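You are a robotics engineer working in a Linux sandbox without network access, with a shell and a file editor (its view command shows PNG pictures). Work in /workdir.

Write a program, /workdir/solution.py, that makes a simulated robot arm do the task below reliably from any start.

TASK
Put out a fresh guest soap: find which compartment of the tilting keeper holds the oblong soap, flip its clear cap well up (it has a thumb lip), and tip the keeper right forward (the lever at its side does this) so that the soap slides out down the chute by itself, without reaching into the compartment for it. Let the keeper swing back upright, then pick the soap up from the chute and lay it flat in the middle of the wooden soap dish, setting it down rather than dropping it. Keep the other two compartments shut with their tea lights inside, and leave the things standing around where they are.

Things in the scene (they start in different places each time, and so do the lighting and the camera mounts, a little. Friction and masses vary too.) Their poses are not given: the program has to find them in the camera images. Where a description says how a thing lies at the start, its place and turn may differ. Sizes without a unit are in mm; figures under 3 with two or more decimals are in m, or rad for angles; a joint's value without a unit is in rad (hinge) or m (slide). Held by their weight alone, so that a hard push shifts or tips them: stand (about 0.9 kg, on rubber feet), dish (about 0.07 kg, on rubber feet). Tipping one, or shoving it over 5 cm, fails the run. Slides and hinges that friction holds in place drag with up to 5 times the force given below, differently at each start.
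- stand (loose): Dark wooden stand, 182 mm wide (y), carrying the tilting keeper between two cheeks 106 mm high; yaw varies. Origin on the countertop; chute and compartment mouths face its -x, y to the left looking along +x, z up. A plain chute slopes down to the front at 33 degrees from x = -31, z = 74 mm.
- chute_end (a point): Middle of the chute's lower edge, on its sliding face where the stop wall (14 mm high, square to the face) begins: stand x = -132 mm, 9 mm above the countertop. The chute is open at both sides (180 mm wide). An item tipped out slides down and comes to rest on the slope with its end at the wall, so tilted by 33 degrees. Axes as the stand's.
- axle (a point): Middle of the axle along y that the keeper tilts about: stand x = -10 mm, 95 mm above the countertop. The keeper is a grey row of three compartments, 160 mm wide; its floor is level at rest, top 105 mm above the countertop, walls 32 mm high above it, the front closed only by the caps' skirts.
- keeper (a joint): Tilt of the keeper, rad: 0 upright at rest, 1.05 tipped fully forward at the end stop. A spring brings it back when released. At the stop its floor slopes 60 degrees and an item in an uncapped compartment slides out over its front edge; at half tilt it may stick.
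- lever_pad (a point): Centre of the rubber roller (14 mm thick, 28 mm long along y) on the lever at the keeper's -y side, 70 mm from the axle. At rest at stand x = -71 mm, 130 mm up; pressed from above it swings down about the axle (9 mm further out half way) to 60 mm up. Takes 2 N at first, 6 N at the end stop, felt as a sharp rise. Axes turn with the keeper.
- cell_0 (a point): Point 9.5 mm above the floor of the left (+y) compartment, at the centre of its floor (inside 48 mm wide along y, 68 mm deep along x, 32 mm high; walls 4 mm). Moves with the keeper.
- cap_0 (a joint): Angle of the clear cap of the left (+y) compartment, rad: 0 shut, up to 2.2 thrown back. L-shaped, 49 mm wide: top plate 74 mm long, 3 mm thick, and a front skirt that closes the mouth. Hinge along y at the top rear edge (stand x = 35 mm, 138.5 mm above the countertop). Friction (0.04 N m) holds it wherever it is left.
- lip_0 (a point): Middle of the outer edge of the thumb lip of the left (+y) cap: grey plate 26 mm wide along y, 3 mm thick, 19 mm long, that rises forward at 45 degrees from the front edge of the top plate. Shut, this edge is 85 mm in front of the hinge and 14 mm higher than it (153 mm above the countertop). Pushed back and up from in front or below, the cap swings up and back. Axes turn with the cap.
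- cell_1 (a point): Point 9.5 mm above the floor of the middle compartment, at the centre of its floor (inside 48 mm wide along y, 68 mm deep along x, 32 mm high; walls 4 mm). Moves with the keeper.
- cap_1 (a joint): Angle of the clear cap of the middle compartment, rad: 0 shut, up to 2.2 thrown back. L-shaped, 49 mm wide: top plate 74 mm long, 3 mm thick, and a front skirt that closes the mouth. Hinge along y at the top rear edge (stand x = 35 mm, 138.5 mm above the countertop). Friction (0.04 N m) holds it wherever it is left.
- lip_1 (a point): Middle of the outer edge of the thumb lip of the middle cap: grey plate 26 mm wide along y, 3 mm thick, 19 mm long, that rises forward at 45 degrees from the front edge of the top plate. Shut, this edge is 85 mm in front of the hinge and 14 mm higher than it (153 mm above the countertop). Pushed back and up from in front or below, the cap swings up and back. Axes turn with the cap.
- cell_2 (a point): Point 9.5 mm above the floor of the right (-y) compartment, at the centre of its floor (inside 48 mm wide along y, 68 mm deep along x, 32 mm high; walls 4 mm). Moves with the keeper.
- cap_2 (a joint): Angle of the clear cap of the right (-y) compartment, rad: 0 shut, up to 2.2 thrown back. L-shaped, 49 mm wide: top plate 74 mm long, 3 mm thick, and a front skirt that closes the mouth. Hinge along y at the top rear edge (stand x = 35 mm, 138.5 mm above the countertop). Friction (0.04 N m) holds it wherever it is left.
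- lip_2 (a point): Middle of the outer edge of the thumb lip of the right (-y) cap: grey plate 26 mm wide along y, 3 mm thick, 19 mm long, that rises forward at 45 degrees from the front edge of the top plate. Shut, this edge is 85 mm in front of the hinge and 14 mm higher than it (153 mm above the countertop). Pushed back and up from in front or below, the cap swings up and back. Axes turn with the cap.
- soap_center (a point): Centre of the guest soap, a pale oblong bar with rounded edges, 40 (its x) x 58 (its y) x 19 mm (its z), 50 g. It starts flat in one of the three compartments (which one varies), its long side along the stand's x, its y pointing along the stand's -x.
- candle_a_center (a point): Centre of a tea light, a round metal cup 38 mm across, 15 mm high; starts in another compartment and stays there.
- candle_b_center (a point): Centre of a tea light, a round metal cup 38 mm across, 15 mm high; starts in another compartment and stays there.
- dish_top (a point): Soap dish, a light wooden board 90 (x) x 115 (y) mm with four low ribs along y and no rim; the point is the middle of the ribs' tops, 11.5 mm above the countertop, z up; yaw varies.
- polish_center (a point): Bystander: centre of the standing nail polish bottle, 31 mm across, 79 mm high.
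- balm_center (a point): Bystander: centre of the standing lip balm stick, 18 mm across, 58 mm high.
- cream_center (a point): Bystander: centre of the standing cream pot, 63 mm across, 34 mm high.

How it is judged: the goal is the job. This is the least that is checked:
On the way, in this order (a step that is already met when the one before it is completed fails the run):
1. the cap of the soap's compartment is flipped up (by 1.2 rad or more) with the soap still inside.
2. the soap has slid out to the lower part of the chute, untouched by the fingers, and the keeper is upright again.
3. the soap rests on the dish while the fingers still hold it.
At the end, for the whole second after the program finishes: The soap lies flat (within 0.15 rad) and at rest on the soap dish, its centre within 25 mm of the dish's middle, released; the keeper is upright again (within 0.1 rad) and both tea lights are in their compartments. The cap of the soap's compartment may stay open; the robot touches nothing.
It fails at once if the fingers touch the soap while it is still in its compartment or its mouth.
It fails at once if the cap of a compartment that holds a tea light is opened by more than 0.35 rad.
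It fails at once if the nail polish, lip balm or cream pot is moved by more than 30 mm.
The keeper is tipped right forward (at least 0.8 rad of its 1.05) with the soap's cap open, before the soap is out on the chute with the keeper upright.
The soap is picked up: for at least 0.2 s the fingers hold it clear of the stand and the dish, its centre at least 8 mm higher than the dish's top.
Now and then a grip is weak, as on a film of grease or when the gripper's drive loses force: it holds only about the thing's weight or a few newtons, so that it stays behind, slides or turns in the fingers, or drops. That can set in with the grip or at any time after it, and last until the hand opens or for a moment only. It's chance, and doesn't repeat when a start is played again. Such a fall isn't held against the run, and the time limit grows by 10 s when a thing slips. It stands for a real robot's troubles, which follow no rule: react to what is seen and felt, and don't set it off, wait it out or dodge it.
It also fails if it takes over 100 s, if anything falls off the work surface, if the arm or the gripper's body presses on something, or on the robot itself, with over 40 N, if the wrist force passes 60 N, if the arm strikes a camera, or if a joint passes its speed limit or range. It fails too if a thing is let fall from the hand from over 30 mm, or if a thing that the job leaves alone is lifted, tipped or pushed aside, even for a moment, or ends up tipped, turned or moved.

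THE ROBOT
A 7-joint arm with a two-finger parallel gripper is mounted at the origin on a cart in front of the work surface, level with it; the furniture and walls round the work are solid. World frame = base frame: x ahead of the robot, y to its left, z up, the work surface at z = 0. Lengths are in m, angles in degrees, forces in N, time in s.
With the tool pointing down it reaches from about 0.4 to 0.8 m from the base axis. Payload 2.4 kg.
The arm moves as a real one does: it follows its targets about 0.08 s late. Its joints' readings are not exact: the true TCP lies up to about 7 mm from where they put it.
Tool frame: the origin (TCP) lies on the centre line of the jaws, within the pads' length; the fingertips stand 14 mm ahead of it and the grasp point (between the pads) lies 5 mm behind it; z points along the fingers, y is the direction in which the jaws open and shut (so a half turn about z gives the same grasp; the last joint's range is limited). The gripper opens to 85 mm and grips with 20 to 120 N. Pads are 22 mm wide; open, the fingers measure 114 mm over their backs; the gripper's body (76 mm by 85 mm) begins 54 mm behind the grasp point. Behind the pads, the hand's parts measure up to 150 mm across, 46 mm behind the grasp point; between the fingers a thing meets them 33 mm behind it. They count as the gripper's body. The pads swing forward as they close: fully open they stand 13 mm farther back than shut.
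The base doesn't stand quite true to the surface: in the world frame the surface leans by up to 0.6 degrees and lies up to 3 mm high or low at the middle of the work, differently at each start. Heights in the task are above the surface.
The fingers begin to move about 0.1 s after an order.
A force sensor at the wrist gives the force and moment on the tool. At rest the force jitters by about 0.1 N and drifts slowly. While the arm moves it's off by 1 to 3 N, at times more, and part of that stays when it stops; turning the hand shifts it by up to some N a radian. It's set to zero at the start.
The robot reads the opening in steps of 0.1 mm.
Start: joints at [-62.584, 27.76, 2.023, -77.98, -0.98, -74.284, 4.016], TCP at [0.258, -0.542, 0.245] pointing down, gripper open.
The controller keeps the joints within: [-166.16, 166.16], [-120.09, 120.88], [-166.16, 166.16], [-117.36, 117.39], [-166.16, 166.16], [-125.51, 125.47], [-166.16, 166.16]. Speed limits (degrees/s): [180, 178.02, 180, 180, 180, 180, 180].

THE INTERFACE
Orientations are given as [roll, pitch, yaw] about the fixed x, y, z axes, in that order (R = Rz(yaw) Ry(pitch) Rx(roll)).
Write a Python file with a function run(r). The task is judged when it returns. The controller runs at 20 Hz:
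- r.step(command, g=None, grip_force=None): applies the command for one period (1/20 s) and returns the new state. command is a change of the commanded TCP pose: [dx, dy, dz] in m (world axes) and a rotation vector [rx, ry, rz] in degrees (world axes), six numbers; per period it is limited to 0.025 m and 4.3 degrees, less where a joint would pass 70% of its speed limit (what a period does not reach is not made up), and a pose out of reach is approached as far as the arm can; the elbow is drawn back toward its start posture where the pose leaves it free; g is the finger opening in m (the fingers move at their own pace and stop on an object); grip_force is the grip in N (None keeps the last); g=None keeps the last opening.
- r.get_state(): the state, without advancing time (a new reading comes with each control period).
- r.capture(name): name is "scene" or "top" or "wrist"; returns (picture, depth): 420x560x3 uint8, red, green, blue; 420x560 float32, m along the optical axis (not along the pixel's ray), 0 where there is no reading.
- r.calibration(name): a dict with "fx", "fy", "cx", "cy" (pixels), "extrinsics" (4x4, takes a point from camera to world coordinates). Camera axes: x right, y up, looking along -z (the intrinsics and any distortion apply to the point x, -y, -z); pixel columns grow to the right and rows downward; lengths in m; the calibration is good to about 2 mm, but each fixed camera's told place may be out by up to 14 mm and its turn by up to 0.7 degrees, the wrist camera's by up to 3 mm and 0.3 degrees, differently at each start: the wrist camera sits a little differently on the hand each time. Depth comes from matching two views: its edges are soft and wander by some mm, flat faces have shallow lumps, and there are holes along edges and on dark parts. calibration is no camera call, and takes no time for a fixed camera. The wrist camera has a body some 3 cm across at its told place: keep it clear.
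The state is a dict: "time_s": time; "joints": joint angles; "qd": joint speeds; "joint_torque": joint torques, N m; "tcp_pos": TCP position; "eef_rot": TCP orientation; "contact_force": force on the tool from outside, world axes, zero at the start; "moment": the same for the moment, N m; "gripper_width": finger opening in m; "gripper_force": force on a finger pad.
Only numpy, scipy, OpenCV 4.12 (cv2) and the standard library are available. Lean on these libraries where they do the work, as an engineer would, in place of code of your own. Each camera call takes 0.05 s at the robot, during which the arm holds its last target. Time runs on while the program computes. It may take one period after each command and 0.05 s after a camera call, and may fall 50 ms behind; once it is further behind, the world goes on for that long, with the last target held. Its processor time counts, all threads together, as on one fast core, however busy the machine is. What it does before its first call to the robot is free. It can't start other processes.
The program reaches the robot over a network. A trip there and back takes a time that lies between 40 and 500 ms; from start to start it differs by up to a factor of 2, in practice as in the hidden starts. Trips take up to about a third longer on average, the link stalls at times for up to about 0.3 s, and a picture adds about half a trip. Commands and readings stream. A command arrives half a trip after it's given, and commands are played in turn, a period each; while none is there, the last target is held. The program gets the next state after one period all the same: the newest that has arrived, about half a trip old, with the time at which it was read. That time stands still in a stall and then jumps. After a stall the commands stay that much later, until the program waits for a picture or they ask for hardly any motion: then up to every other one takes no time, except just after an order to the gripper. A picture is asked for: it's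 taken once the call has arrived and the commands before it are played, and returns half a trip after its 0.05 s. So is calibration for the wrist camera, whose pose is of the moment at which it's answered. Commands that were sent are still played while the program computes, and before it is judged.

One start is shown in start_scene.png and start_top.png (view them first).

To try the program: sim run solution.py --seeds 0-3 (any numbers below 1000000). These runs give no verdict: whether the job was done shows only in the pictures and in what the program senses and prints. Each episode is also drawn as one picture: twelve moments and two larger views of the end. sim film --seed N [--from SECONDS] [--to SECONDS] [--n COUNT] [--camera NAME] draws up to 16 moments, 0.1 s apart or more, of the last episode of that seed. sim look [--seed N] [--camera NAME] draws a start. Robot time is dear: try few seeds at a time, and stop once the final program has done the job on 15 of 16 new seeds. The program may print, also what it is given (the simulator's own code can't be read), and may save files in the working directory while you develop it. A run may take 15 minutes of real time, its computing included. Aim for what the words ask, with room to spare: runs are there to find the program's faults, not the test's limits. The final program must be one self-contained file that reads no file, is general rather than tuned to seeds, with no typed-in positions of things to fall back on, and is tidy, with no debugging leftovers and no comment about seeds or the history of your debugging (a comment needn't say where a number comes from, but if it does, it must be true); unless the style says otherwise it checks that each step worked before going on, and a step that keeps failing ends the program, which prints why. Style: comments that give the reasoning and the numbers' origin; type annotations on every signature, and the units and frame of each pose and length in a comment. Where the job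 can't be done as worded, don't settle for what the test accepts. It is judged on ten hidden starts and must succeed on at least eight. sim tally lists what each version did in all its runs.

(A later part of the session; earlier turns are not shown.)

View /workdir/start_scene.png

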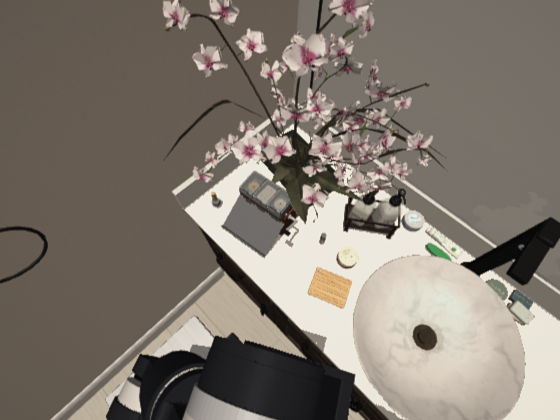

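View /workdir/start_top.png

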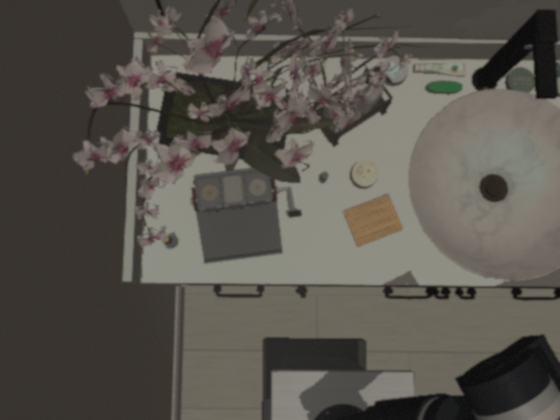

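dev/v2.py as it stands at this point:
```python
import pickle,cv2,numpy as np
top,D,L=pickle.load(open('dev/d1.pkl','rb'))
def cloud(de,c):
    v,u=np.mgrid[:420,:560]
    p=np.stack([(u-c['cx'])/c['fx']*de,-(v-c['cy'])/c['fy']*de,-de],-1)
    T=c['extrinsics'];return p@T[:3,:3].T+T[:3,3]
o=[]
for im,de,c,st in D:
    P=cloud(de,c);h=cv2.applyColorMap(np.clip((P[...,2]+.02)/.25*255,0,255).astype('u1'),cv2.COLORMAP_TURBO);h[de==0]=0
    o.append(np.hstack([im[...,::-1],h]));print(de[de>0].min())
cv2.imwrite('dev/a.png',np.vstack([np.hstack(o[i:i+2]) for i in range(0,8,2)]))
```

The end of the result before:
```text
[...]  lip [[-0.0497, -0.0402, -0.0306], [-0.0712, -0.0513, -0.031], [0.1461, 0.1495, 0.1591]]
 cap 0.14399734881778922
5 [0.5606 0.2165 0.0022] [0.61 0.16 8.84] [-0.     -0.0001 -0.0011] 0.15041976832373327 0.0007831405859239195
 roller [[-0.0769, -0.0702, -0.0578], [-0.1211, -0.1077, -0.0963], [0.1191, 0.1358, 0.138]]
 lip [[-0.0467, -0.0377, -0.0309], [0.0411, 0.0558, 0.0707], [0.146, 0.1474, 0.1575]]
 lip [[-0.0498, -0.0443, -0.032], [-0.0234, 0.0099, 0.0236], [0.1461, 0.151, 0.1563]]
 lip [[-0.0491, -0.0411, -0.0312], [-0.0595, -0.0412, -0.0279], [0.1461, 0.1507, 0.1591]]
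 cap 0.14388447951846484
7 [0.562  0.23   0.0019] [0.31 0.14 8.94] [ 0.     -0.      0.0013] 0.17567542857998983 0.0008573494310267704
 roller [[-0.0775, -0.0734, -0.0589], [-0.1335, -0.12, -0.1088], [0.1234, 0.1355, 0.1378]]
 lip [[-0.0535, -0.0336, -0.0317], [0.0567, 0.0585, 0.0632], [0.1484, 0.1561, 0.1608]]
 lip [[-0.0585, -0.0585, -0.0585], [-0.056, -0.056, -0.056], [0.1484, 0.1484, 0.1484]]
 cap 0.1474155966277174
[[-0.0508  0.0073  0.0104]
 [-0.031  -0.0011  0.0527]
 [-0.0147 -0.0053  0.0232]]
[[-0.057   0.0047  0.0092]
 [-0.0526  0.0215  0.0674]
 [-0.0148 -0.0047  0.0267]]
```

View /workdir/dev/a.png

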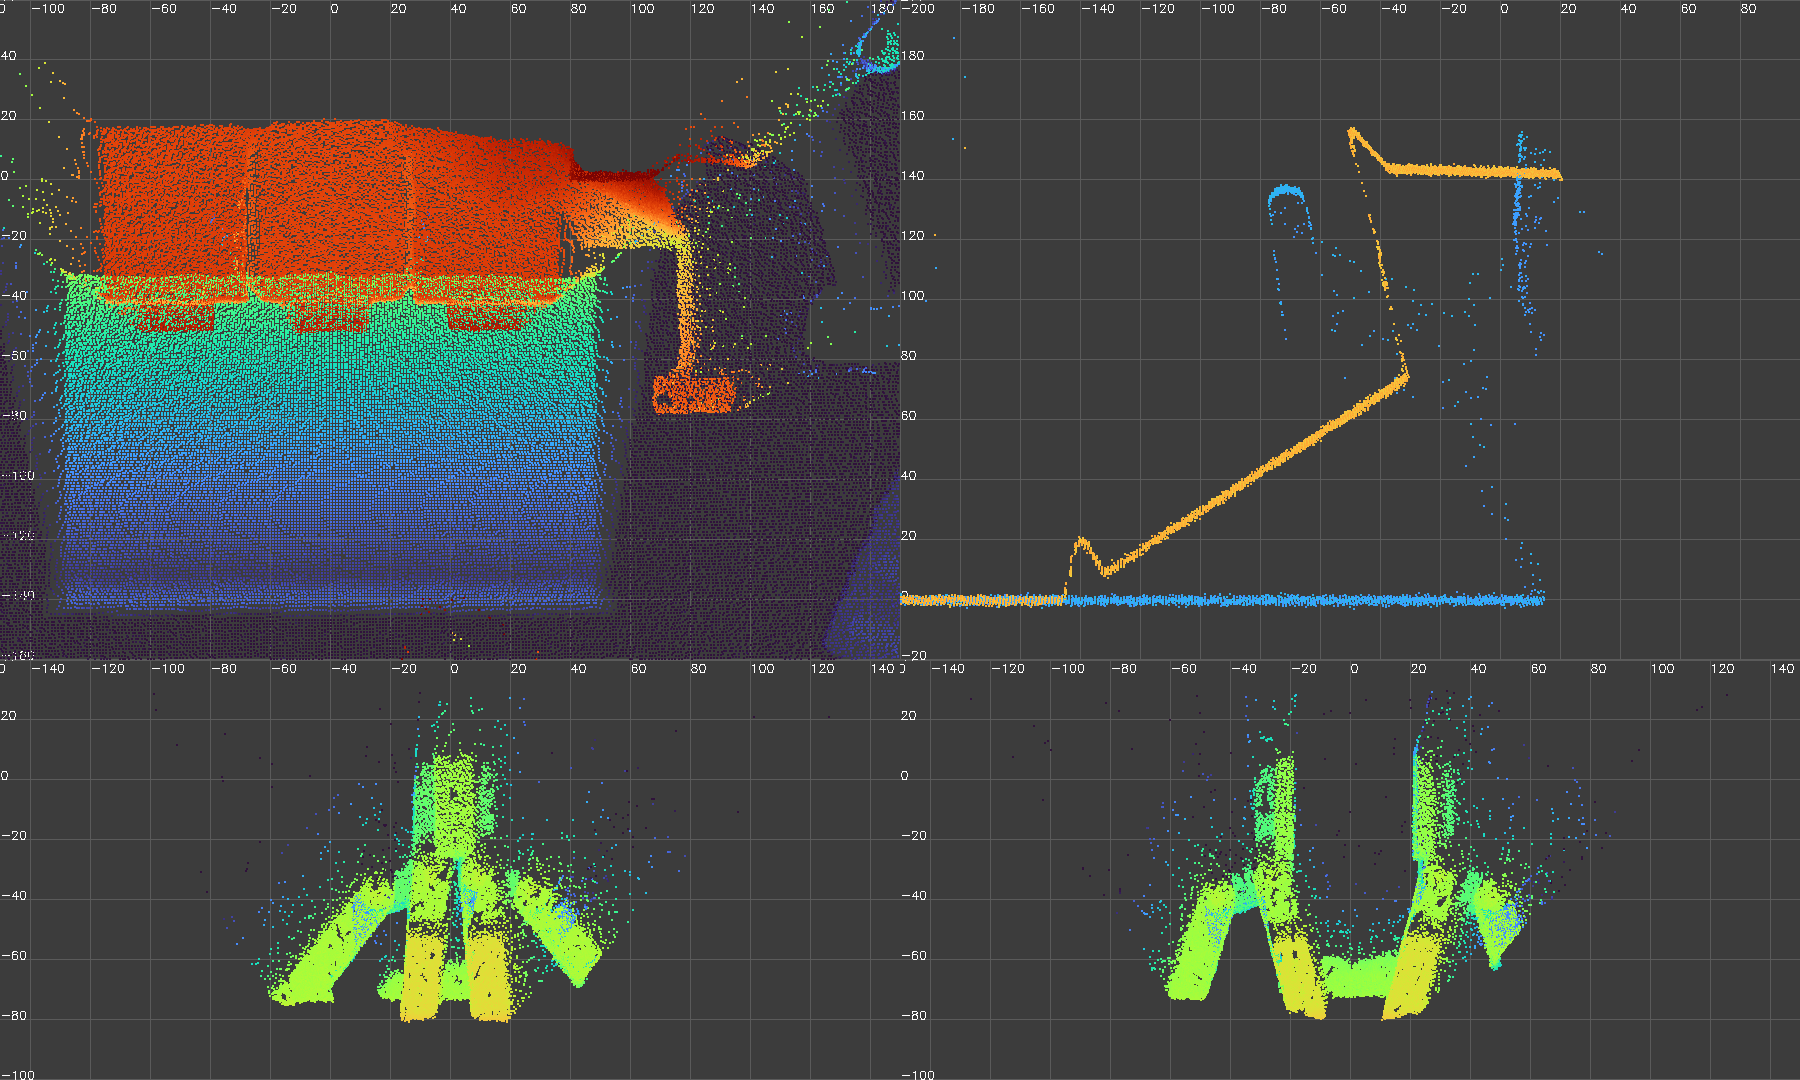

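```bash
cd /workdir; cat > dev/ik.py <<'E'
import numpy as np
from scipy.spatial.transform import Rotation as R
from scipy.optimize import least_squares
def rz(a):c,s=np.cos(a),np.sin(a);return np.array([[c,-s,0],[s,c,0],[0,0,1]])
def ry(a):c,s=np.cos(a),np.sin(a);return np.array([[c,0,s],[0,1,0],[-s,0,c]])
def fk(q):
    M=rz(q[0]);p=M@[0,.0764,.2676];M=M@ry(q[1])@rz(q[2]);p=p+M@[0,-.0644,.4399];M=M@ry(-q[3])@rz(q[4]);p=p+M@[0,-.0463,.4066]
    M=M@ry(-q[5])@rz(q[6]+np.pi);return p+M@[0,0,.3003],M
def ori(yaw,tilt=0,roll=0):
    return (R.from_euler('z',yaw,degrees=True)*R.from_euler('y',-tilt,degrees=True)*R.from_euler('x',180+roll,degrees=True)).as_matrix()
def ik(p,M,q3,q7):
    def f(x):
        q=np.r_[x[:2],np.radians(q3),x[2:]];a,b=fk(q);return np.r_[a-p,.3*R.from_matrix(b@M.T).as_rotvec()]
    x=least_squares(f,np.radians([20-q3,20,-110,0,-50,q7])).x;return np.degrees(np.r_[x[:2],np.radians(q3),x[2:]]).round(0)
if __name__=='__main__':
  for r,az,ys in((.43,19,0),(.44,23,18),(.465,16,18)):
    p=[r*np.cos(np.radians(az)),r*np.sin(np.radians(az)),.043]
    for q3 in(-40,-20,0,20,40):
        print(r,az,ys,q3,'A',ik(p,ori(ys+180),q3,-170),'B10',ik(p,ori(ys,10),q3,0))
  for q3 in(-40,-20,0):
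    for t in (15,20,25,30): print('lip',q3,t,ik([.46,.16,.14],ori(5,t),q3,0))
E
python3 dev/ik.py
```

```text
0.43 19 0 -40 A [  54.   40.  -40. -109.   36.  -45. -186.] B10 [  58.   36.  -40. -116.   37.  -31.   -5.]
0.43 19 0 -20 A [  40.   30.  -20. -113.   16.  -39. -170.] B10 [  44.   26.  -20. -121.   10.  -25.   17.]
0.43 19 0 0 A [  24.   25.    0. -118.    0.  -37. -156.] B10 [  27.   21.    0. -127.  -11.  -23.   37.]
0.43 19 0 20 A [   7.   22.   20. -123.  -12.  -37. -145.] B10 [   9.   18.   20. -132.  -27.  -24.   51.]
0.43 19 0 40 A [ -10.   21.   40. -128.  -22.  -38. -134.] B10 [  -9.   17.   40. -137.  -38.  -26.   63.]
0.44 23 18 -40 A [  57.   41.  -40. -107.   36.  -46. -200.] B10 [  60.   36.  -40. -115.   41.  -32.  -25.]
0.44 23 18 -20 A [  43.   31.  -20. -112.   16.  -40. -184.] B10 [  46.   27.  -20. -120.   17.  -26.   -4.]
0.44 23 18 0 A [  27.   26.    0. -117.   -0.  -38. -171.] B10 [  29.   21.    0. -125.   -5.  -23.   15.]
0.44 23 18 20 A [  11.   23.   20. -122.  -12.  -38. -159.] B10 [  11.   18.   20. -131.  -21.  -23.   30.]
0.44 23 18 40 A [  -6.   22.   40. -126.  -23.  -39. -148.] B10 [  -6.   18.   40. -135.  -34.  -25.   43.]
0.465 16 18 -40 A [  49.   43.  -40. -103.   36.  -48. -207.] B10 [  51.   39.  -40. -111.   44.  -35.  -34.]
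0.465 16 18 -20 A [  36.   33.  -20. -108.   16.  -42. -192.] B10 [  37.   29.  -20. -116.   20.  -28.  -15.]
0.465 16 18 0 A [  20.   28.    0. -113.   -0.  -40. -178.] B10 [  21.   24.    0. -121.   -1.  -25.    3.]
0.465 16 18 20 A [   4.   25.   20. -118.  -13.  -39. -166.] B10 [   3.   21.   20. -127.  -18.  -25.   19.]
0.465 16 18 40 A [ -13.   25.   40. -122.  -24.  -41. -155.] B10 [ -14.   20.   40. -131.  -32.  -26.   33.]
lip -40 15 [  59.   26.  -40. -109.   20.  -37.    5.]
lip -40 20 [  62.   24.  -40. -113.   17.  -29.    9.]
lip -40 25 [  64.   23.  -40. -118.   12.  -21.   14.]
lip -40 30 [  67.   22.  -40. -123.    2.  -13.   25.]
lip -20 15 [  44.   18.  -20. -114.    2.  -35.   19.]
lip -20 20 [  46.   16.  -20. -118.   -4.  -28.   26.]
lip -20 25 [  47.   15.  -20. -123.  -14.  -20.   36.]
lip -20 30 [  48.   14.  -20. -129.  -36.  -13.   58.]
lip 0 15 [  27.   13.    0. -118.  -10.  -35.   29.]
lip 0 20 [  28.   12.    0. -123.  -16.  -28.   36.]
lip 0 25 [  29.   10.    0. -128.  -28.  -21.   48.]
lip 0 30 [  28.    9.    0. -134.  -51.  -15.   71.]
```

```bash
cd /workdir; cat > solution.py <<'E'
"""Put out a guest soap: open its cap, tip the keeper, move the soap from the chute to the dish.

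Lengths are in m, forces in N and angles in degrees throughout. Frames:
  world  the robot's base.
  stand  as in the task: origin on the countertop, the chute toward -x, z up.
  tool   origin at the TCP, z along the fingers, y along the jaws' travel, the camera on the +x side.
  soap   origin at its centre, x across (40 mm), y along (58 mm), z through its thickness (19 mm).
"""
from __future__ import annotations

from dataclasses import dataclass
from typing import Any, Callable, Iterator, Sequence

import cv2
import numpy as np
from scipy.optimize import least_squares
from scipy.spatial import cKDTree
from scipy.spatial.transform import Rotation

Array = np.ndarray
PERIOD = 0.05  # s, one control step
UP = np.array([0.0, 0.0, 1.0])

# The stand, in the stand frame. From the task's description unless marked as measured.
CHUTE_END = np.array([-0.132, 0.009])  # x, z
CHUTE_TOP_X = -0.031
CHUTE_HALF_WIDTH = 0.090
CHUTE_SLOPE = np.tan(np.radians(33.0))
CELL_Y = (0.052, 0.0, -0.052)  # 48 mm inside plus a 4 mm wall
CELL_NAMES = ("left", "middle", "right")
HINGE = np.array([0.035, 0.1385])  # x, z of the caps' hinge
# Outline of a shut cap, x, z from its hinge.
CAP_CORNER = np.array([-0.074, 0.0])
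CAP_LIP = np.array([-0.085, 0.014])
CAP_SKIRT = np.array([-0.074, -0.033])
AXLE = np.array([-0.010, 0.095])  # x, z
ROLLER = np.array([-0.061, 0.035])  # x, z from the axle, at rest
ROLLER_Y = -0.121  # measured in wrist depth pictures
ROLLER_RADIUS = 0.007
KEEPER_STOP = np.degrees(1.05)

SOAP_HALF = np.array([0.020, 0.029, 0.0095])  # soap frame
SOAP_ROUNDING = 0.006  # edge radius
TEA_LIGHT_RADIUS = 0.019
DISH_HALF = np.array([0.045, 0.0575])  # x, y of the dish
DISH_HEIGHT = 0.0115

# The hand, in the tool frame.
TIP_Z = 0.014  # fingertips, jaws shut
PAD_HALF = 0.011  # along x
CAMERA = np.array([0.073, -0.0215, -0.129])  # from the wrist camera's calibration
GRIP_FORCE = 40.0  # 80 times the soap's weight

# The arm, from a fit of the TCP's readings to the joints' readings.
SHOULDER = np.array([0.0, 0.0, 0.268])  # world
WRIST_TO_TCP = 0.300
# The elbow's limit keeps the wrist 0.44 m from the shoulder. The controller gains up to
# 0.06 m by swinging the elbow out; 0.405 m leaves some of that in reserve.
NEAREST_WRIST = 0.405


class Failure(Exception):
    """A step that cannot be completed; the message says why."""


# ---------------------------------------------------------------- geometry

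@dataclass(frozen=True)
class Pose:
    """A frame's origin (m) and rotation matrix within a parent frame."""
    p: Array
    R: Array

    def __matmul__(self, child: Pose) -> Pose:
        return Pose(self.to_parent(child.p), self.R @ child.R)

    def inverse(self) -> Pose:
        return Pose(-self.R.T @ self.p, self.R.T)

    def to_parent(self, points: Any) -> Array:
        return np.asarray(points) @ self.R.T + self.p

    def to_local(self, points: Any) -> Array:
        return (np.asarray(points) - self.p) @ self.R

    def shifted(self, offset: Any) -> Pose:
        """The same frame moved by an offset (m, parent's axes)."""
        return Pose(self.p + offset, self.R)

    def at_height(self, z: float) -> Pose:
        return Pose(np.array([self.p[0], self.p[1], z]), self.R)


def turn(axis: str, degrees: float) -> Array:
    return Rotation.from_euler(axis, degrees, degrees=True).as_matrix()


def hand_down(yaw: float, lean: float = 0.0) -> Array:
    """Tool rotation: fingers down, camera toward `yaw`, the wrist leaning away from that side."""
    return turn("z", yaw) @ turn("y", -lean) @ turn("x", 180.0)


def swing(xz: Array, degrees: float) -> Array:
    """Turns stand x, z about the y axis; positive lifts what lies in front (-x) of the pivot."""
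    c, s = np.cos(np.radians(degrees)), np.sin(np.radians(degrees))
    return xz @ np.array([[c, -s], [s, c]])


def heading(R: Array) -> float:
    return float(np.degrees(np.arctan2(R[1, 0], R[0, 0])))


def wrapped(degrees: float) -> float:
    return (degrees + 180.0) % 360.0 - 180.0


def angle_between(a: Array, b: Array) -> float:
    """Angle between two unit vectors."""
    return float(np.degrees(np.arccos(np.clip(a @ b, -1.0, 1.0))))


def turn_vector(a: Pose, b: Pose) -> Array:
    """Rotation vector (degrees, parent's axes) that takes a to b."""
    return Rotation.from_matrix(b.R @ a.R.T).as_rotvec(degrees=True)


def between(a: Pose, b: Pose, share: float) -> Pose:
    step = Rotation.from_rotvec(share * turn_vector(a, b), degrees=True).as_matrix()
    return Pose(a.p + share * (b.p - a.p), step @ a.R)


def upright_frame(normal: Array, yaw: float = 0.0) -> Array:
    """Rotation whose z is `normal` and whose x points roughly toward `yaw`."""
    y = np.cross(normal, turn("z", yaw)[:, 0])
    y /= np.linalg.norm(y)
    return np.column_stack([np.cross(y, normal), y, normal])


def box_distance(points: Array, half: Array) -> Array:
    """Signed distance (m) of points to a box centred on their origin."""
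    q = np.abs(points) - half
    return np.linalg.norm(np.maximum(q, 0.0), axis=-1) + np.minimum(q.max(axis=-1), 0.0)


def lattice(xs: Any, ys: Any, zs: Any) -> Array:
    return np.stack(np.meshgrid(xs, ys, zs, indexing="ij"), axis=-1).reshape(-1, 3)


def chute_height(x: Any) -> Array:
    """Stand z of the chute's face at stand x."""
    return CHUTE_END[1] + (x - CHUTE_END[0]) * CHUTE_SLOPE


def tip_z(opening: float) -> float:
    """Tool z of the fingertips: their links swing on an arc, 13 mm back at 85 mm opening."""
    return TIP_Z - 0.013 * (opening / 0.085) ** 2


def reachable(tool: Pose) -> bool:
    """Whether a world pose suits the elbow's and the last joint's limits (166, less a reserve)."""
    wrist = tool.to_parent([0.0, 0.0, -WRIST_TO_TCP])
    last_joint = wrapped(np.degrees(np.arctan2(wrist[1], wrist[0])) - heading(tool.R))
    return NEAREST_WRIST <= np.linalg.norm(wrist - SHOULDER) <= 0.80 and abs(last_joint) < 140.0


def hand_clearance(tool: Pose, opening: float, obstacles: Array) -> float:
    """Least distance (m) from world points to boxes round the hand at a world pose."""
    fingers = opening / 2 + 0.015
    boxes = (  # centre, half size; tool frame
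        ((0.0, 0.0, -0.010), (PAD_HALF, fingers, 0.022)),
        ((0.0, 0.0, -0.065), (0.020, min(0.075, fingers + 0.035), 0.033)),  # links
        ((0.0, 0.0, -0.105), (0.038, 0.043, 0.046)),  # body
        ((0.0, 0.0, -0.200), (0.045, 0.045, 0.050)),  # flange
        ((0.0, 0.0, -0.300), (0.060, 0.090, 0.055)),  # wrist
        (CAMERA, (0.015, 0.015, 0.015)),
    )
    local = tool.to_local(obstacles)
    local = local[(np.abs(local[:, 0]) < 0.13) & (np.abs(local[:, 1]) < 0.13)]
    return min(float(box_distance(local - centre, np.array(half)).min(initial=1.0))
               for centre, half in boxes)


def path_clearance(path: Sequence[Pose], opening: float, obstacles: Array, enough: float) -> float:
    """Least clearance (m) along world waypoints; gives up once it falls below `enough`."""
    least = 1.0
    for a, b in zip(path[:0:-1], path[-2::-1]):
        travel = np.linalg.norm(b.p - a.p) / 0.025 + np.linalg.norm(turn_vector(a, b)) / 15.0
        for share in np.linspace(0.0, 1.0, int(travel) + 2):
            least = min(least, hand_clearance(between(a, b, share), opening, obstacles))
            if least < enough:
                return least
    return least


# ---------------------------------------------------------------- pictures

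@dataclass(frozen=True)
class View:
    """A picture with the world position (m) of each pixel."""
    colour: Array
    points: Array  # rows x columns x 3
    valid: Array  # pixels with a reading, away from the smeared edges between depths
    camera: Pose  # world; looks along its -z
    intrinsics: tuple[float, float, float, float]  # fx, fy, cx, cy in pixels

    @property
    def cloud(self) -> Array:
        return self.points[self.valid]

    def pixels(self, world: Array) -> Array:
        """Column and row at which world points appear."""
        fx, fy, cx, cy = self.intrinsics
        x, y, z = np.moveaxis(self.camera.to_local(world), -1, 0)
        return np.stack([cx - fx * x / z, cy + fy * y / z], axis=-1).astype(np.float32)


def take_view(r: Any, name: str, correction: Array) -> View:
    """Takes a picture; `correction` (m, world) is added to the camera's told place."""
    colour, depth = r.capture(name)
    told = r.calibration(name)
    fx, fy, cx, cy = (told[key] for key in ("fx", "fy", "cx", "cy"))
    extrinsics = np.asarray(told["extrinsics"])
    camera = Pose(extrinsics[:3, 3] + correction, extrinsics[:3, :3])
    row, column = np.indices(depth.shape)
    local = np.stack([(column - cx) / fx * depth, (cy - row) / fy * depth, -depth], axis=-1)
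    kernel = np.ones((3, 3), np.uint8)
    nearest = cv2.erode(np.where(depth > 0, depth, np.float32(99.0)), kernel)
    valid = (depth > 0) & (cv2.dilate(depth, kernel) - nearest < 0.03 * depth)
    return View(colour, camera.to_parent(local), valid, camera, (fx, fy, cx, cy))


def thinned(points: Array, cell: float) -> Array:
    """One point for each occupied cube of side `cell` (m)."""
    keys = np.floor(points / cell).astype(np.int64) @ [1 << 40, 1 << 20, 1]
    return points[np.unique(keys, return_index=True)[1]]


def fit_countertop(cloud: Array) -> Pose:
    """World pose of the countertop (z = 0 on it, x and y as the world's) from world points."""
    # A fixed camera's errors put the countertop up to about 25 mm off.
    near = cloud[(np.abs(cloud[:, 2]) < 0.03) & (np.hypot(cloud[:, 0], cloud[:, 1]) > 0.35)][::5]
    if len(near) < 500:
        raise Failure("the countertop is not in view")
    centre, normal = np.median(near, axis=0), UP
    for tolerance in (0.012, 0.006, 0.003, 0.002):
        inliers = near[np.abs((near - centre) @ normal) < tolerance]
        centre, normal = inliers.mean(axis=0), np.linalg.eigh(np.cov(inliers.T))[1][:, 0]
        normal = normal * np.sign(normal[2])
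    return Pose(UP * (centre @ normal) / normal[2], upright_frame(normal))


def match_heights(points: Array, template: Array, yaws: range, name: str) -> Pose:
    """Where a template of x, y, height samples best fits the points (m, countertop frame)."""
    cell, corner, shape, pad = 0.004, np.array([0.25, -0.6]), (150, 300), 50  # the arm's reach
    edges = [corner[i] + cell * (np.arange(shape[i] + 1) - 0.5) for i in (0, 1)]
    total = np.histogram2d(points[:, 0], points[:, 1], edges, weights=points[:, 2])[0]
    count = np.histogram2d(points[:, 0], points[:, 1], edges)[0]
    heights = np.where(count > 0, total / np.maximum(count, 1), -1.0).astype(np.float32)
    heights = np.pad(cv2.medianBlur(heights, 3), pad, constant_values=-1.0)
    agrees = {h: (np.abs(heights - h) < 0.005).astype(np.uint8) for h in set(template[:, 2])}
    best_share, best = 0.0, None
    for yaw in yaws:
        offsets = np.round((template @ turn("z", yaw).T)[:, :2] / cell).astype(int) + pad
        votes = np.zeros(shape, np.uint8)
        for (i, j), h in zip(offsets, template[:, 2]):
            votes += agrees[h][i:i + shape[0], j:j + shape[1]]
        _, peak, _, (j, i) = cv2.minMaxLoc(cv2.blur(votes.astype(np.float32), (3, 3)))
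        if peak / len(template) > best_share:
            best_share = peak / len(template)
            best = Pose(np.append(corner + cell * np.array([i, j]), 0.0), turn("z", yaw))
    if best_share < 0.6:
        raise Failure(f"the {name} was not found: the best place fits by {best_share:.0%}")
    return best


def stand_template() -> Array:
    """Stand points on the chute, on the caps and on the countertop round the chute."""
    chute = lattice(np.arange(-0.120, -0.059, 0.012), np.linspace(-0.082, 0.082, 9), 0.0)
    chute[:, 2] = chute_height(chute[:, 0])
    return np.vstack([chute, lattice([-0.025, -0.005, 0.015], np.linspace(-0.07, 0.07, 7), 0.142),
                      lattice(np.arange(-0.13, -0.08, 0.01), [-0.102, 0.102], 0.0),
                      lattice(-0.154, np.linspace(-0.08, 0.08, 9), 0.0)])


def dish_template() -> Array:
    """Points on the dish (between its board's and its ribs' height) and 10 mm outside it."""
    return np.vstack([lattice(np.linspace(-0.038, 0.038, 7), np.linspace(-0.05, 0.05, 9), 0.010),
                      lattice([-0.055, 0.055], np.linspace(-0.055, 0.055, 9), 0.0),
                      lattice(np.linspace(-0.04, 0.04, 7), [-0.067, 0.067], 0.0)])


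def on_countertop(guess: Pose, countertop: Pose) -> Pose:
    """A world pose set upright onto the countertop."""
    local = countertop.inverse() @ guess
    return countertop @ Pose(local.p * [1, 1, 0], turn("z", heading(local.R)))


def refine_stand(view: View, guess: Pose) -> Pose:
    """World pose of the stand: the chute's face gives x and yaw, its two edges give y."""
    stand = on_countertop(guess, fit_countertop(view.cloud))
    cloud = view.cloud[np.linalg.norm(stand.to_local(view.cloud), axis=1) < 0.25]
    for tolerance in (0.020, 0.008, 0.003, 0.003):
        x, y, z = stand.to_local(cloud).T
        above = z - chute_height(x)
        face = (x > -0.115) & (x < -0.06) & (np.abs(y) < 0.125) & (np.abs(above) < tolerance) & (z > 0.016)
        if face.sum() < 1000:
            raise Failure("the chute is not where it was expected")
        twist, offset = np.polyfit(y[face], above[face], 1) / CHUTE_SLOPE
        right, left = np.percentile(y[face], [0.5, 99.5])
        stand = stand @ Pose(np.array([-offset, (left + right) / 2, 0.0]), turn("z", np.degrees(twist)))
    if abs(left - right - 2 * CHUTE_HALF_WIDTH) > 0.010:
        raise Failure(f"the chute measures {1000 * (left - right):.0f} mm across, not 180")
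    return stand


def refine_dish(view: View, guess: Pose) -> Pose:
    """World pose of the middle of the dish's top, from the outline of its board."""
    base = on_countertop(guess, fit_countertop(view.cloud))
    local = base.to_local(view.points)
    board = view.valid & (np.abs(local[..., 2] - 0.0095) < 0.0045) & (np.hypot(local[..., 0], local[..., 1]) < 0.11)
    board = cv2.morphologyEx(board.astype(np.uint8), cv2.MORPH_CLOSE, np.ones((3, 3), np.uint8))
    board = cv2.morphologyEx(board, cv2.MORPH_OPEN, np.ones((9, 9), np.uint8))
    count, labels, stats, _ = cv2.connectedComponentsWithStats(board)
    if count < 2:
        raise Failure("the dish is not where it was expected")
    largest = view.valid & (labels == 1 + stats[1:, cv2.CC_STAT_AREA].argmax())
    centre, size, yaw = cv2.minAreaRect(local[largest][:, :2].astype(np.float32))
    if np.abs(np.sort(size) - 2 * DISH_HALF).max() > 0.012:
        raise Failure(f"the dish measures {1000 * min(size):.0f} x {1000 * max(size):.0f} mm, not 90 x 115")
    return base @ Pose(np.append(centre, DISH_HEIGHT), turn("z", yaw + (90.0 if size[0] > size[1] else 0.0)))


def camera_error(view: View, tool: Pose) -> Array:
    """How far (m, tool x and y) the shut pads are seen from where they are known to be."""
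    x, y, z = tool.to_local(view.cloud).T
    pads = (z > -0.020) & (z < 0.0) & (np.abs(x - PAD_HALF) < 0.005) & (np.abs(y) < 0.012)
    if pads.sum() < 100:
        raise Failure("the fingers are not seen by the wrist camera")
    side = np.percentile(x[pads], 70)
    face = pads & (np.abs(x - side) < 0.0012)
    return np.array([np.median(x[face]) - PAD_HALF, np.percentile(y[face], [3, 97]).mean(), 0.0])


def roundness(view: View, stand: Pose, cell_y: float) -> float:
    """How well (0 to 1) a circle of a tea light's size fits the edges seen in a compartment."""
    step = 0.0005  # m per pixel of the straightened picture, taken at the height of a tea light's rim
    xs, ys = np.arange(-0.045, 0.040, step), cell_y + np.arange(-0.030, 0.030, step)
    pixels = view.pixels(stand.to_parent(lattice(xs, ys, 0.121))).reshape(len(xs), len(ys), 2)
    # In the logarithm an edge is as strong in shadow as in light.
    picture = cv2.remap(np.log(view.colour.astype(np.float32) + 10.0), pixels, None, cv2.INTER_LINEAR)
    picture = cv2.GaussianBlur(picture, (0, 0), 1.5)
    gradient = cv2.Sobel(picture, cv2.CV_32F, 0, 1) + 1j * cv2.Sobel(picture, cv2.CV_32F, 1, 0)
    # Squaring doubles a gradient's angle, so that dark-to-light and light-to-dark count alike.
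    edges = (gradient ** 2).sum(axis=2) / ((np.abs(gradient) ** 2).sum(axis=2) + 0.01)
    span = np.arange(-40, 41) * step
    spoke = span[:, None] + 1j * span[None, :]
    ring = np.abs(np.abs(spoke) - (TEA_LIGHT_RADIUS - 0.0005)) < 0.0012
    outward = ring * np.exp(2j * np.angle(spoke)) / ring.sum()
    score = sum(cv2.matchTemplate(part(edges).astype(np.float32), part(outward).astype(np.float32), cv2.TM_CCORR)
                for part in (np.real, np.imag))
    return float(score.max())


def cap_angle(view: View, stand: Pose, cell_y: float) -> float:
    """A cap's opening angle: the one at which its outline meets most of the depth points."""
    local = stand.to_local(view.cloud)
    xz = local[np.abs(local[:, 1] - cell_y) < 0.010][:, [0, 2]] - HINGE
    xz = xz[np.linalg.norm(xz, axis=1) < 0.095]
    if len(xz) < 100:
        raise Failure("the cap is not in view")
    outline = np.vstack([np.linspace(CAP_CORNER, end, 12) for end in (CAP_CORNER / 2, CAP_LIP, CAP_SKIRT)])
    tree, angles = cKDTree(xz), np.arange(-4.0, 130.0, 2.0)
    misfit = [np.minimum(tree.query(swing(outline, angle))[0], 0.006).mean() for angle in angles]
    return float(angles[np.argmin(misfit)])


def soap_distance(soap: Pose, points: Array) -> Array:
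    """Signed distance (m) of points, in the soap's parent frame, from its surface."""
    return box_distance(soap.to_local(points), SOAP_HALF - SOAP_ROUNDING) - SOAP_ROUNDING


def fit_soap(points: Array, guesses: Sequence[Pose], freedoms: Array) -> tuple[Pose, float]:
    """Fits the soap's shape to points; returns its pose in their frame and the share that fits.

    Each row of `freedoms` is one way it may move: a shift (m) and a rotation vector (rad).
    """
    points = points[::max(1, len(points) // 400)]

    def moved(guess: Pose, amounts: Array) -> Pose:
        change = amounts @ freedoms
        return Pose(guess.p + change[:3], Rotation.from_rotvec(change[3:]).as_matrix() @ guess.R)

    def residuals(amounts: Array, guess: Pose) -> Array:
        # The small pull toward the guess settles whatever the points leave open.
        return np.append(1000.0 * soap_distance(moved(guess, amounts), points), 20.0 * amounts)

    fits = [(least_squares(residuals, np.zeros(len(freedoms)), args=(guess,), loss="soft_l1",
                           x_scale=0.01, max_nfev=25), guess) for guess in guesses]
    result, guess = min(fits, key=lambda fit: fit[0].cost)
    soap = moved(guess, result.x)
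    return soap, float(np.mean(np.abs(soap_distance(soap, points)) < 0.002))


def find_soap(view: View, stand: Pose, dish: Pose) -> Pose | None:
    """World pose of the soap if it lies in view on the chute, the dish or the countertop."""
    x, y, z = np.moveaxis(stand.to_local(view.points), -1, 0)
    abreast = np.abs(y) < CHUTE_HALF_WIDTH + 0.004
    support = np.where(abreast & (x > -0.148), np.maximum(chute_height(x), 0.019), 0.0)  # 19 mm: the stop wall
    support[(np.abs(dish.to_local(view.points)[..., :2]) < DISH_HALF + 0.004).all(axis=-1)] = DISH_HEIGHT
    raised = view.valid & (z > support + 0.006) & (z < 0.085) & ~(abreast & (x > CHUTE_TOP_X - 0.01))
    raised = cv2.morphologyEx(raised.astype(np.uint8), cv2.MORPH_CLOSE, np.ones((3, 3), np.uint8))
    count, labels, stats, _ = cv2.connectedComponentsWithStats(raised)
    best_share, best = 0.8, None
    for label in 1 + np.flatnonzero(stats[1:, cv2.CC_STAT_AREA] > 400):
        points = view.points[view.valid & (labels == label)]
        centre = points.mean(axis=0)
        spread, axes = np.linalg.eigh(np.cov(points.T))
        # A 58 mm bar spreads by 58 / sqrt(12) = 17 mm along its length.
        if not 0.013 < np.sqrt(spread[2]) < 0.021:
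            continue
        normal = axes[:, 0] * np.sign(axes[:, 0] @ (view.camera.p - centre))
        flat = np.column_stack([np.cross(axes[:, 2], normal), axes[:, 2], normal])
        guesses = [Pose(centre - 0.008 * normal, flat), Pose(centre - 0.016 * normal, flat @ turn("y", 90.0))]
        soap, share = fit_soap(points, guesses, np.eye(6))
        print("  blob", len(points), np.sqrt(spread).round(4), round(share, 2))
        if share > best_share:
            best_share, best = share, soap
    return best


def soap_in_hand(view: View, tool: Pose, opening: float, expected: Pose) -> Pose | None:
    """Tool-frame pose of the held soap, which can only slide and turn in the pads' plane."""
    local = tool.to_local(view.cloud)
    points = local[(np.abs(local[:, 1]) < opening / 2 - 0.005) & (np.hypot(local[:, 0], local[:, 2] - 0.005) < 0.042)]
    if len(points) < 300:
        return None
    guesses = [Pose(expected.p, turn("y", angle) @ expected.R) for angle in (0.0, -30.0, 30.0)]
    soap, share = fit_soap(points, guesses, np.eye(6)[[0, 2, 4]])
    print("  in hand", len(points), round(share, 2), (soap.p - expected.p).round(4), turn_vector(expected, soap).round(1))
    return soap if share > 0.7 else None


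# ---------------------------------------------------------------- the arm

class Arm:
    """Streams world poses to the controller, whose commands are changes of its target."""

    def __init__(self, r: Any) -> None:
        self.r = r
        self.state = r.get_state()
        self.target = self.pose
        self.camera_error = np.zeros(3)  # m, tool frame

    @property
    def pose(self) -> Pose:
        rotation = Rotation.from_euler("xyz", self.state["eef_rot"], degrees=True)
        return Pose(np.array(self.state["tcp_pos"]), rotation.as_matrix())

    @property
    def force(self) -> Array:
        return np.array(self.state["contact_force"])

    @property
    def opening(self) -> float:
        return float(self.state["gripper_width"])

    def step(self, target: Pose, opening: float | None = None) -> None:
        command = np.concatenate([target.p - self.target.p, turn_vector(self.target, target)])
        self.state = self.r.step(command, opening, GRIP_FORCE)
        self.target = target

    def hold(self, seconds: float) -> Array:
        """Stays put; returns the mean force (world) of the last 0.2 s."""
        forces = []
        for _ in range(round(seconds / PERIOD)):
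            self.step(self.target)
            forces.append(self.force)
        return np.mean(forces[-4:], axis=0)

    def follow(self, path: Sequence[Pose], speed: float = 0.22, force_limit: float = 20.0) -> None:
        """One smooth stroke through world poses at a mean `speed` (m/s) and at most 50 degrees/s."""
        path = [self.target, *path]
        times = np.cumsum([0.0] + [
            max(np.linalg.norm(b.p - a.p) / speed, np.linalg.norm(turn_vector(a, b)) / 50.0, 1e-6)
            for a, b in zip(path, path[1:])])
        steps = max(int(np.ceil(times[-1] / PERIOD)), 8)
        start, before = self.target, self.force
        for share in np.arange(1, steps + 1) / steps:
            place = np.interp(times[-1] * share ** 2 * (3.0 - 2.0 * share), times, range(len(path)))
            index = min(int(place), len(path) - 2)
            self.step(between(path[index], path[index + 1], place - index))
            if np.linalg.norm(self.force - before) > force_limit:
                raise Failure(f"the hand met something unexpected near {self.pose.p.round(3)}")

    def settle(self) -> None:
        """Waits until the readings, which come late, show the arm at rest."""
        still = 0
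        for count in range(40):
            last = self.state["time_s"]
            self.step(self.target)
            if self.state["time_s"] > last:
                # Far from the target, rest may only mean that the commands are still on their way.
                arrived = np.linalg.norm(self.pose.p - self.target.p) < 0.003 or count > 20
                recent = np.abs(self.state["qd"]).max() < 6.0
                still = still + 1 if arrived and recent else 0
            if still >= 3:
                return

    def go(self, goal: Pose, speed: float = 0.22) -> None:
        """A move in free space that ends at rest; makes up what the controller left out."""
        for _ in range(3):
            self.follow([goal], speed)
            self.settle()
            if np.linalg.norm(self.pose.p - goal.p) < 0.002 and np.linalg.norm(turn_vector(self.pose, goal)) < 1.0:
                return
            print("  resync", (self.pose.p - goal.p).round(4), turn_vector(self.pose, goal).round(1), self.state["joints"].round())
            self.target = self.pose
        if np.linalg.norm(self.pose.p - goal.p) > 0.005:
            raise Failure(f"the arm cannot reach {goal.p.round(3)}")

    def probe(self, path: Callable[[float], Pose], length: float, speed: float, rise: float) -> float | None:
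        """Creeps along path(distance in m) until the upward force has risen by `rise`.

        Returns the distance at which that happened, or None. The speed (m/s) has to be low,
        as the arm goes on for a network round trip before it hears of the contact.
        """
        base, start = self.hold(0.2)[2], self.pose.p
        for distance in np.append(np.arange(0.0, length, speed * PERIOD), [length] * 8):
            self.step(path(distance))
            if self.force[2] - base > rise:
                return min(float(np.linalg.norm(self.pose.p - start)), distance)
        return None

    def set_jaws(self, opening: float) -> None:
        """Orders an opening (m) and waits until the fingers are there or have stopped."""
        self.step(self.target, opening)
        start, readings = self.opening, {}
        for _ in range(50):
            self.step(self.target)
            readings[self.state["time_s"]] = self.opening
            recent = list(readings.values())[-4:]
            stopped = len(recent) == 4 and np.ptp(recent) < 0.0004 and abs(self.opening - start) > 0.002
            if stopped or abs(self.opening - opening) < 0.001:
                return

    def look(self) -> View:
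        view = take_view(self.r, "wrist", -self.target.R @ self.camera_error)
        self.step(self.target)
        return view


# ---------------------------------------------------------------- the job

class Job:
    """The steps of the task, and what is known of the scene (world poses)."""

    def __init__(self, r: Any) -> None:
        self.arm = Arm(r)
        self.stand = self.dish = Pose(np.zeros(3), np.eye(3))
        self.surroundings = np.empty((0, 3))  # world points of what stands on the countertop
        self.cell = 0

    def say(self, text: str) -> None:
        print(f"{self.arm.state['time_s']:5.1f} s  {text}")

    def leaning(self, place: Callable[[float], Pose], most: float) -> float:
        """The largest lean toward the robot, up to `most`, at which place(lean) is in reach."""
        return next((lean for lean in np.arange(most, 0.0, -1.0) if reachable(place(lean))), 0.0)

    def stand_viewpoint(self, y: float = -0.035, x: float = -0.135) -> Pose:
        """From here (stand x, y of the TCP) the camera takes in chute, lever and compartments."""
        def place(lean: float) -> Pose:
            return self.stand @ Pose(np.array([x, y, 0.225]), hand_down(0.0, lean))
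        return place(self.leaning(place, 15.0))

    def viewpoint_over(self, spot: Array) -> Pose:
        """Puts a world point on the countertop mid-picture, with the hand above the lever."""
        return Pose(np.array([spot[0] - 0.025, spot[1] - 0.020, 0.21]), hand_down(0.0, 5.0))

    def survey(self) -> None:
        """Finds stand and dish from above, then measures them from close by."""
        arm = self.arm
        arm.step(arm.target, 0.0)
        top = take_view(arm.r, "top", np.zeros(3)).cloud
        top = fit_countertop(top).to_local(top)
        # The chute has to face the robot, roughly, for the lips to be within its reach.
        self.stand = rough_stand = match_heights(top, stand_template(), range(-60, 61, 3), "stand")
        self.dish = match_heights(top, dish_template(), range(-90, 90, 6), "dish")

        # A curve about the base: a straight line would cut inside the arm's reach.
        over_dish = self.viewpoint_over(self.dish.p)
        curve = []
        for share in np.linspace(0.0, 1.0, 12)[1:]:
            pose = between(arm.target, over_dish, share)
            radius = np.interp(share, [0, 1], [np.hypot(*arm.target.p[:2]), np.hypot(*over_dish.p[:2])])
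            curve.append(Pose(pose.p * np.append([radius / np.hypot(*pose.p[:2])] * 2, 1.0), pose.R))
        arm.follow(curve, 0.26)
        arm.settle()
        view = arm.look()
        error = camera_error(view, arm.pose)
        self.dish = refine_dish(view, self.dish).shifted(-arm.pose.R @ error)
        close = view.cloud[arm.pose.to_local(view.cloud)[:, 2] > 0.05] - arm.pose.R @ error
        arm.camera_error = error

        arm.go(self.stand_viewpoint())
        view = arm.look()
        self.stand = refine_stand(view, self.stand)
        print("  cam", error.round(4), camera_error(view, arm.pose).round(4))
        self.say(f"stand at {self.stand.p.round(3)}, yaw {heading(self.stand.R):.0f}; dish at {self.dish.p.round(3)}")

        # The stand, seen by both cameras, ties the top picture to the wrist camera's frame.
        seen = np.vstack([close, self.stand.to_parent(rough_stand.to_local(top))])
        local = self.stand.to_local(seen)
        of_stand = (np.abs(local[:, 0] + 0.05) < 0.11) & (np.abs(local[:, 1] + 0.02) < 0.13) & (local[:, 2] < 0.17)
        nearby = np.hypot(local[:, 0], local[:, 1]) < 0.65
        standing = (local[:, 2] > 0.022) & (local[:, 2] < 0.5) & (np.hypot(seen[:, 0], seen[:, 1]) > 0.37) & (seen[:, 0] > 0.3)
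        self.surroundings = thinned(seen[standing & nearby & ~of_stand], 0.012)
        self.cell = self.choose_cell(view)

    def choose_cell(self, view: View) -> int:
        """The soap's compartment is the one that shows no circle."""
        scores = np.array([roundness(view, self.stand, y) for y in CELL_Y])
        self.say(f"roundness {scores.round(2)}")
        return int(scores.argmin())

    def finger_edge_at(self, xz: Array, lean: float) -> Pose:
        """World pose that puts the shut fingertips' leading edge at stand x, z before the soap's cap."""
        R = hand_down(0.0, lean)
        return self.stand @ Pose(np.array([xz[0], CELL_Y[self.cell], xz[1]]) - R @ [PAD_HALF, 0.0, TIP_Z], R)

    def lift_lip(self) -> float:
        """Hooks the leaning fingers under the thumb lip and raises it; returns the cap's angle then."""
        # The edge keeps 81 mm from the hinge, midway between the skirt (74) and the lip's edge (86).
        arc = [HINGE + swing(np.array([-0.081, 0.0]), angle) for angle in np.arange(-4.0, 61.0, 4.0)]
        lean = self.leaning(lambda lean: self.finger_edge_at(arc[0] - [0.012, 0.0], lean), 22.0)
        print("  lip lean", lean)
        self.arm.follow([self.finger_edge_at(arc[0] + [-0.025, 0.045], lean)])
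        self.arm.go(self.finger_edge_at(arc[0] - [0.012, 0.0], lean), 0.1)
        self.arm.follow([self.finger_edge_at(arc[0], lean)], 0.03)
        self.arm.follow([self.finger_edge_at(xz, lean) for xz in arc], 0.04)
        self.arm.follow([self.finger_edge_at(arc[-1] + [-0.045, 0.0], lean)], 0.1)
        return 55.0

    def push_skirt(self, angle: float) -> None:
        """Takes the cap from `angle` to upright, pushing its skirt's edge with the fingers' side.

        The fingers rise a little faster than the edge, so that their friction lifts it: that
        needs less sideways force, which could tip the stand, than going on at the lip.
        """
        angles = np.linspace(angle - 10.0, 95.0, 12)
        overlaps = np.linspace(0.022, 0.012, 12)  # how far the fingertips reach past the edge

        def place(lean: float, angle: float, overlap: float, gap: float = 0.0) -> Pose:
            offset = swing(np.array([-gap, -overlap]), -lean)
            return self.finger_edge_at(HINGE + swing(CAP_SKIRT, angle) + offset, lean)

        lean = self.leaning(lambda lean: place(lean, angles[0], overlaps[0], 0.006), 22.0)
        self.arm.follow([place(lean, angles[0], -0.015, 0.006), place(lean, angles[0], overlaps[0], 0.006)], 0.08)
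        self.arm.follow([place(lean, *step) for step in zip(angles, overlaps)], 0.04)
        self.arm.follow([place(lean, angles[-1], overlaps[-1], 0.03)], 0.1)

    def open_cap(self) -> None:
        angle = 0.0
        for _ in range(3):
            self.push_skirt(angle if angle > 45.0 else self.lift_lip())
            self.arm.go(self.stand_viewpoint())
            view = self.arm.look()
            old = self.stand
            self.stand = refine_stand(view, self.stand)
            print("  stand moved", old.to_local(self.stand.p).round(4), turn_vector(old, self.stand).round(1), [cap_angle(view, self.stand, y) for y in CELL_Y])
            angle = cap_angle(view, self.stand, CELL_Y[self.cell])
            self.say(f"the {CELL_NAMES[self.cell]} cap stands at {angle:.0f} degrees")
            if angle > 80.0:
                return
        raise Failure("the cap does not come up")

    def on_roller(self, tilt: float, gap: float = 0.0) -> Pose:
        """World pose with the fingertips `gap` (m) above the lever's roller at a keeper tilt."""
        x, z = AXLE + swing(ROLLER, -tilt)
        # The tips move with the roller's turning surface, so that they need not slide on the rubber.
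        x -= ROLLER_RADIUS * np.radians(tilt - KEEPER_STOP / 2)
        # Narrow side toward the keeper, 4 mm outboard: the body clears an open right cap by 10 mm.
        return self.stand @ Pose(np.array([x, ROLLER_Y - 0.004, z + ROLLER_RADIUS + TIP_Z + gap]), hand_down(-90.0))

    def tip_keeper(self) -> None:
        """Presses the lever down to its end stop, waits, and lets it rise again gently."""
        arm = self.arm
        arm.step(arm.target, 0.005)  # slightly parted tips make a wider seat for the roller
        arm.follow([self.on_roller(0.0, 0.06)])
        arm.go(self.on_roller(0.0, 0.010), 0.1)
        free = arm.hold(0.2)[2]
        near_stop = KEEPER_STOP - 5.0  # 6 mm short, twice the wrist camera's error
        arm.follow([self.on_roller(tilt) for tilt in np.linspace(0.0, near_stop, 15)], 0.04, 14.0)
        arm.settle()
        spring = arm.hold(0.2)[2] - free
        radius = np.linalg.norm(ROLLER)
        stop = arm.probe(lambda distance: self.on_roller(near_stop + np.degrees(distance / radius)), 0.014, 0.003, 2.5)
        self.say(f"lever {spring:.1f} N, stop {stop}")
        tilt = near_stop + np.degrees((stop or 0.0) / radius)
        arm.follow([self.on_roller(tilt)])
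        arm.hold(0.6)
        arm.follow([self.on_roller(angle) for angle in np.linspace(tilt, 0.0, 15)] + [self.on_roller(0.0, 0.01)], 0.05)
        arm.follow([self.on_roller(0.0, 0.06)])

    def dispense(self) -> Pose:
        """Tips the soap out; returns its world pose on the chute."""
        for _ in range(3):
            self.tip_keeper()
            self.arm.step(self.arm.target, 0.06)
            self.arm.go(self.stand_viewpoint())
            view = self.arm.look()
            old = self.stand
            self.stand = refine_stand(view, self.stand)
            print("  stand moved", old.to_local(self.stand.p).round(4), turn_vector(old, self.stand).round(1), [cap_angle(view, self.stand, y) for y in CELL_Y])
            soap = find_soap(view, self.stand, self.dish)
            if soap is not None:
                self.say(f"the soap is out, at stand {self.stand.to_local(soap.p).round(4)}")
                print((self.stand.R.T @ soap.R).round(2))
                return soap
        raise Failure("the soap does not slide out")

    def run(self) -> None:
        self.survey()
        self.open_cap()
        self.dispense()


def run(r: Any) -> None:
    try:
        Job(r).run()
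    except Failure as failure:
        print(f"Stopped: {failure}.")
E
cat > dev/stub.py <<'E'

_run=run
def run(r):
    import pickle,time,os
    class W:
        def __init__(s): s.log=[];s.pics=[];s.st=r.get_state()
        def get_state(s): return r.get_state()
        def step(s,c,g=None,f=None):
            s.st=r.step(c,g,f);s.log.append((s.st,np.array(c),g));return s.st
        def capture(s,n):
            o=r.capture(n);s.pics.append([n,o[0],o[1],None,s.st]);return o
        def calibration(s,n):
            c=r.calibration(n);s.pics[-1][3]=c;return c
    w=W();j=Job(w)
    try: j.run()
    except Failure as e: print("Stopped:",e)
    finally:
        f=f"/workdir/dev/log/{int(time.time()*1000)}.pkl";print("LOG",f)
        pickle.dump(dict(log=w.log,pics=w.pics,stand=(j.stand.p,j.stand.R),dish=(j.dish.p,j.dish.R),cam=j.arm.camera_error,cell=j.cell,sur=j.surroundings),open(f,"wb"))
E
cat > dev/go.sh <<'E'
#!/bin/bash
cd /workdir; mkdir -p dev/log; cat solution.py dev/stub.py $2 > dev/trial.py
sim run dev/trial.py --seeds $1 | tee dev/last.txt
awk '/^seed [0-9]+: /{s=$2;sub(":","",s)} /LOG/{system("mv "$2" dev/log/s"s".pkl")}' dev/last.txt
E
chmod +x dev/go.sh
cat > dev/off.py <<'E'
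import sys,pickle,glob;sys.path.insert(0,'.')
import numpy as np,cv2,time
import solution as S
from solution import *
class F:
    def __init__(s,im,de,c):s.a=(im,de);s.c=c
    def capture(s,n):return s.a
    def calibration(s,n):return s.c
def V(im,de,c,corr=np.zeros(3)): return take_view(F(im,de,c),'x',corr)
def tp(st): return Pose(st['tcp_pos'],Rotation.from_euler('xyz',st['eef_rot'],degrees=True).as_matrix())
def load(s):
    d=pickle.load(open(f'dev/log/s{s}.pkl','rb'));d['stand']=Pose(*d['stand']);d['dish']=Pose(*d['dish'])
    d['v']=[V(*p[1:4],-tp(p[4]).R@d['cam']*(p[0]=='wrist')) for p in d['pics']];return d
E
cat > dev/t1.py <<'E'
from off import *
t0,D,L=pickle.load(open('dev/d1.pkl','rb'))
t=time.time();top=V(*t0).cloud;top=fit_countertop(top).to_local(top)
st=match_heights(top,stand_template(),range(-60,61,3),'s');di=match_heights(top,dish_template(),range(-90,90,6),'d');print(st.p,di.p,time.time()-t)
print(refine_dish(V(*D[0][:3]),di).p)
for k in(2,4,5,6,7):print(camera_error(V(*D[k][:3]),tp(D[k][3])))
t=time.time();v=V(*D[2][:3]);s=refine_stand(v,st);print(s.p,heading(s.R),[roundness(v,s,y) for y in CELL_Y],[cap_angle(v,s,y) for y in CELL_Y],find_soap(v,s,di),time.time()-t)
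E
python3 dev/t1.py
```

```text
[0.57  0.224 0.   ] [ 0.466 -0.028  0.   ] 0.4888598918914795
[ 0.45888592 -0.02302268  0.01292319]
[-0.00127343  0.00097333  0.        ]
[-0.00101048  0.00047148  0.        ]
[-0.00092439  0.00115233  0.        ]
[-0.00144943  0.00031581  0.        ]
[-0.00170713  0.00078831  0.        ]
[0.55843754 0.22686242 0.00152641] 8.895026680198656 [0.8292248249053955, 0.3339669108390808, 0.4202216565608978] [6.0, 4.0, 6.0] None 0.4758000373840332
```

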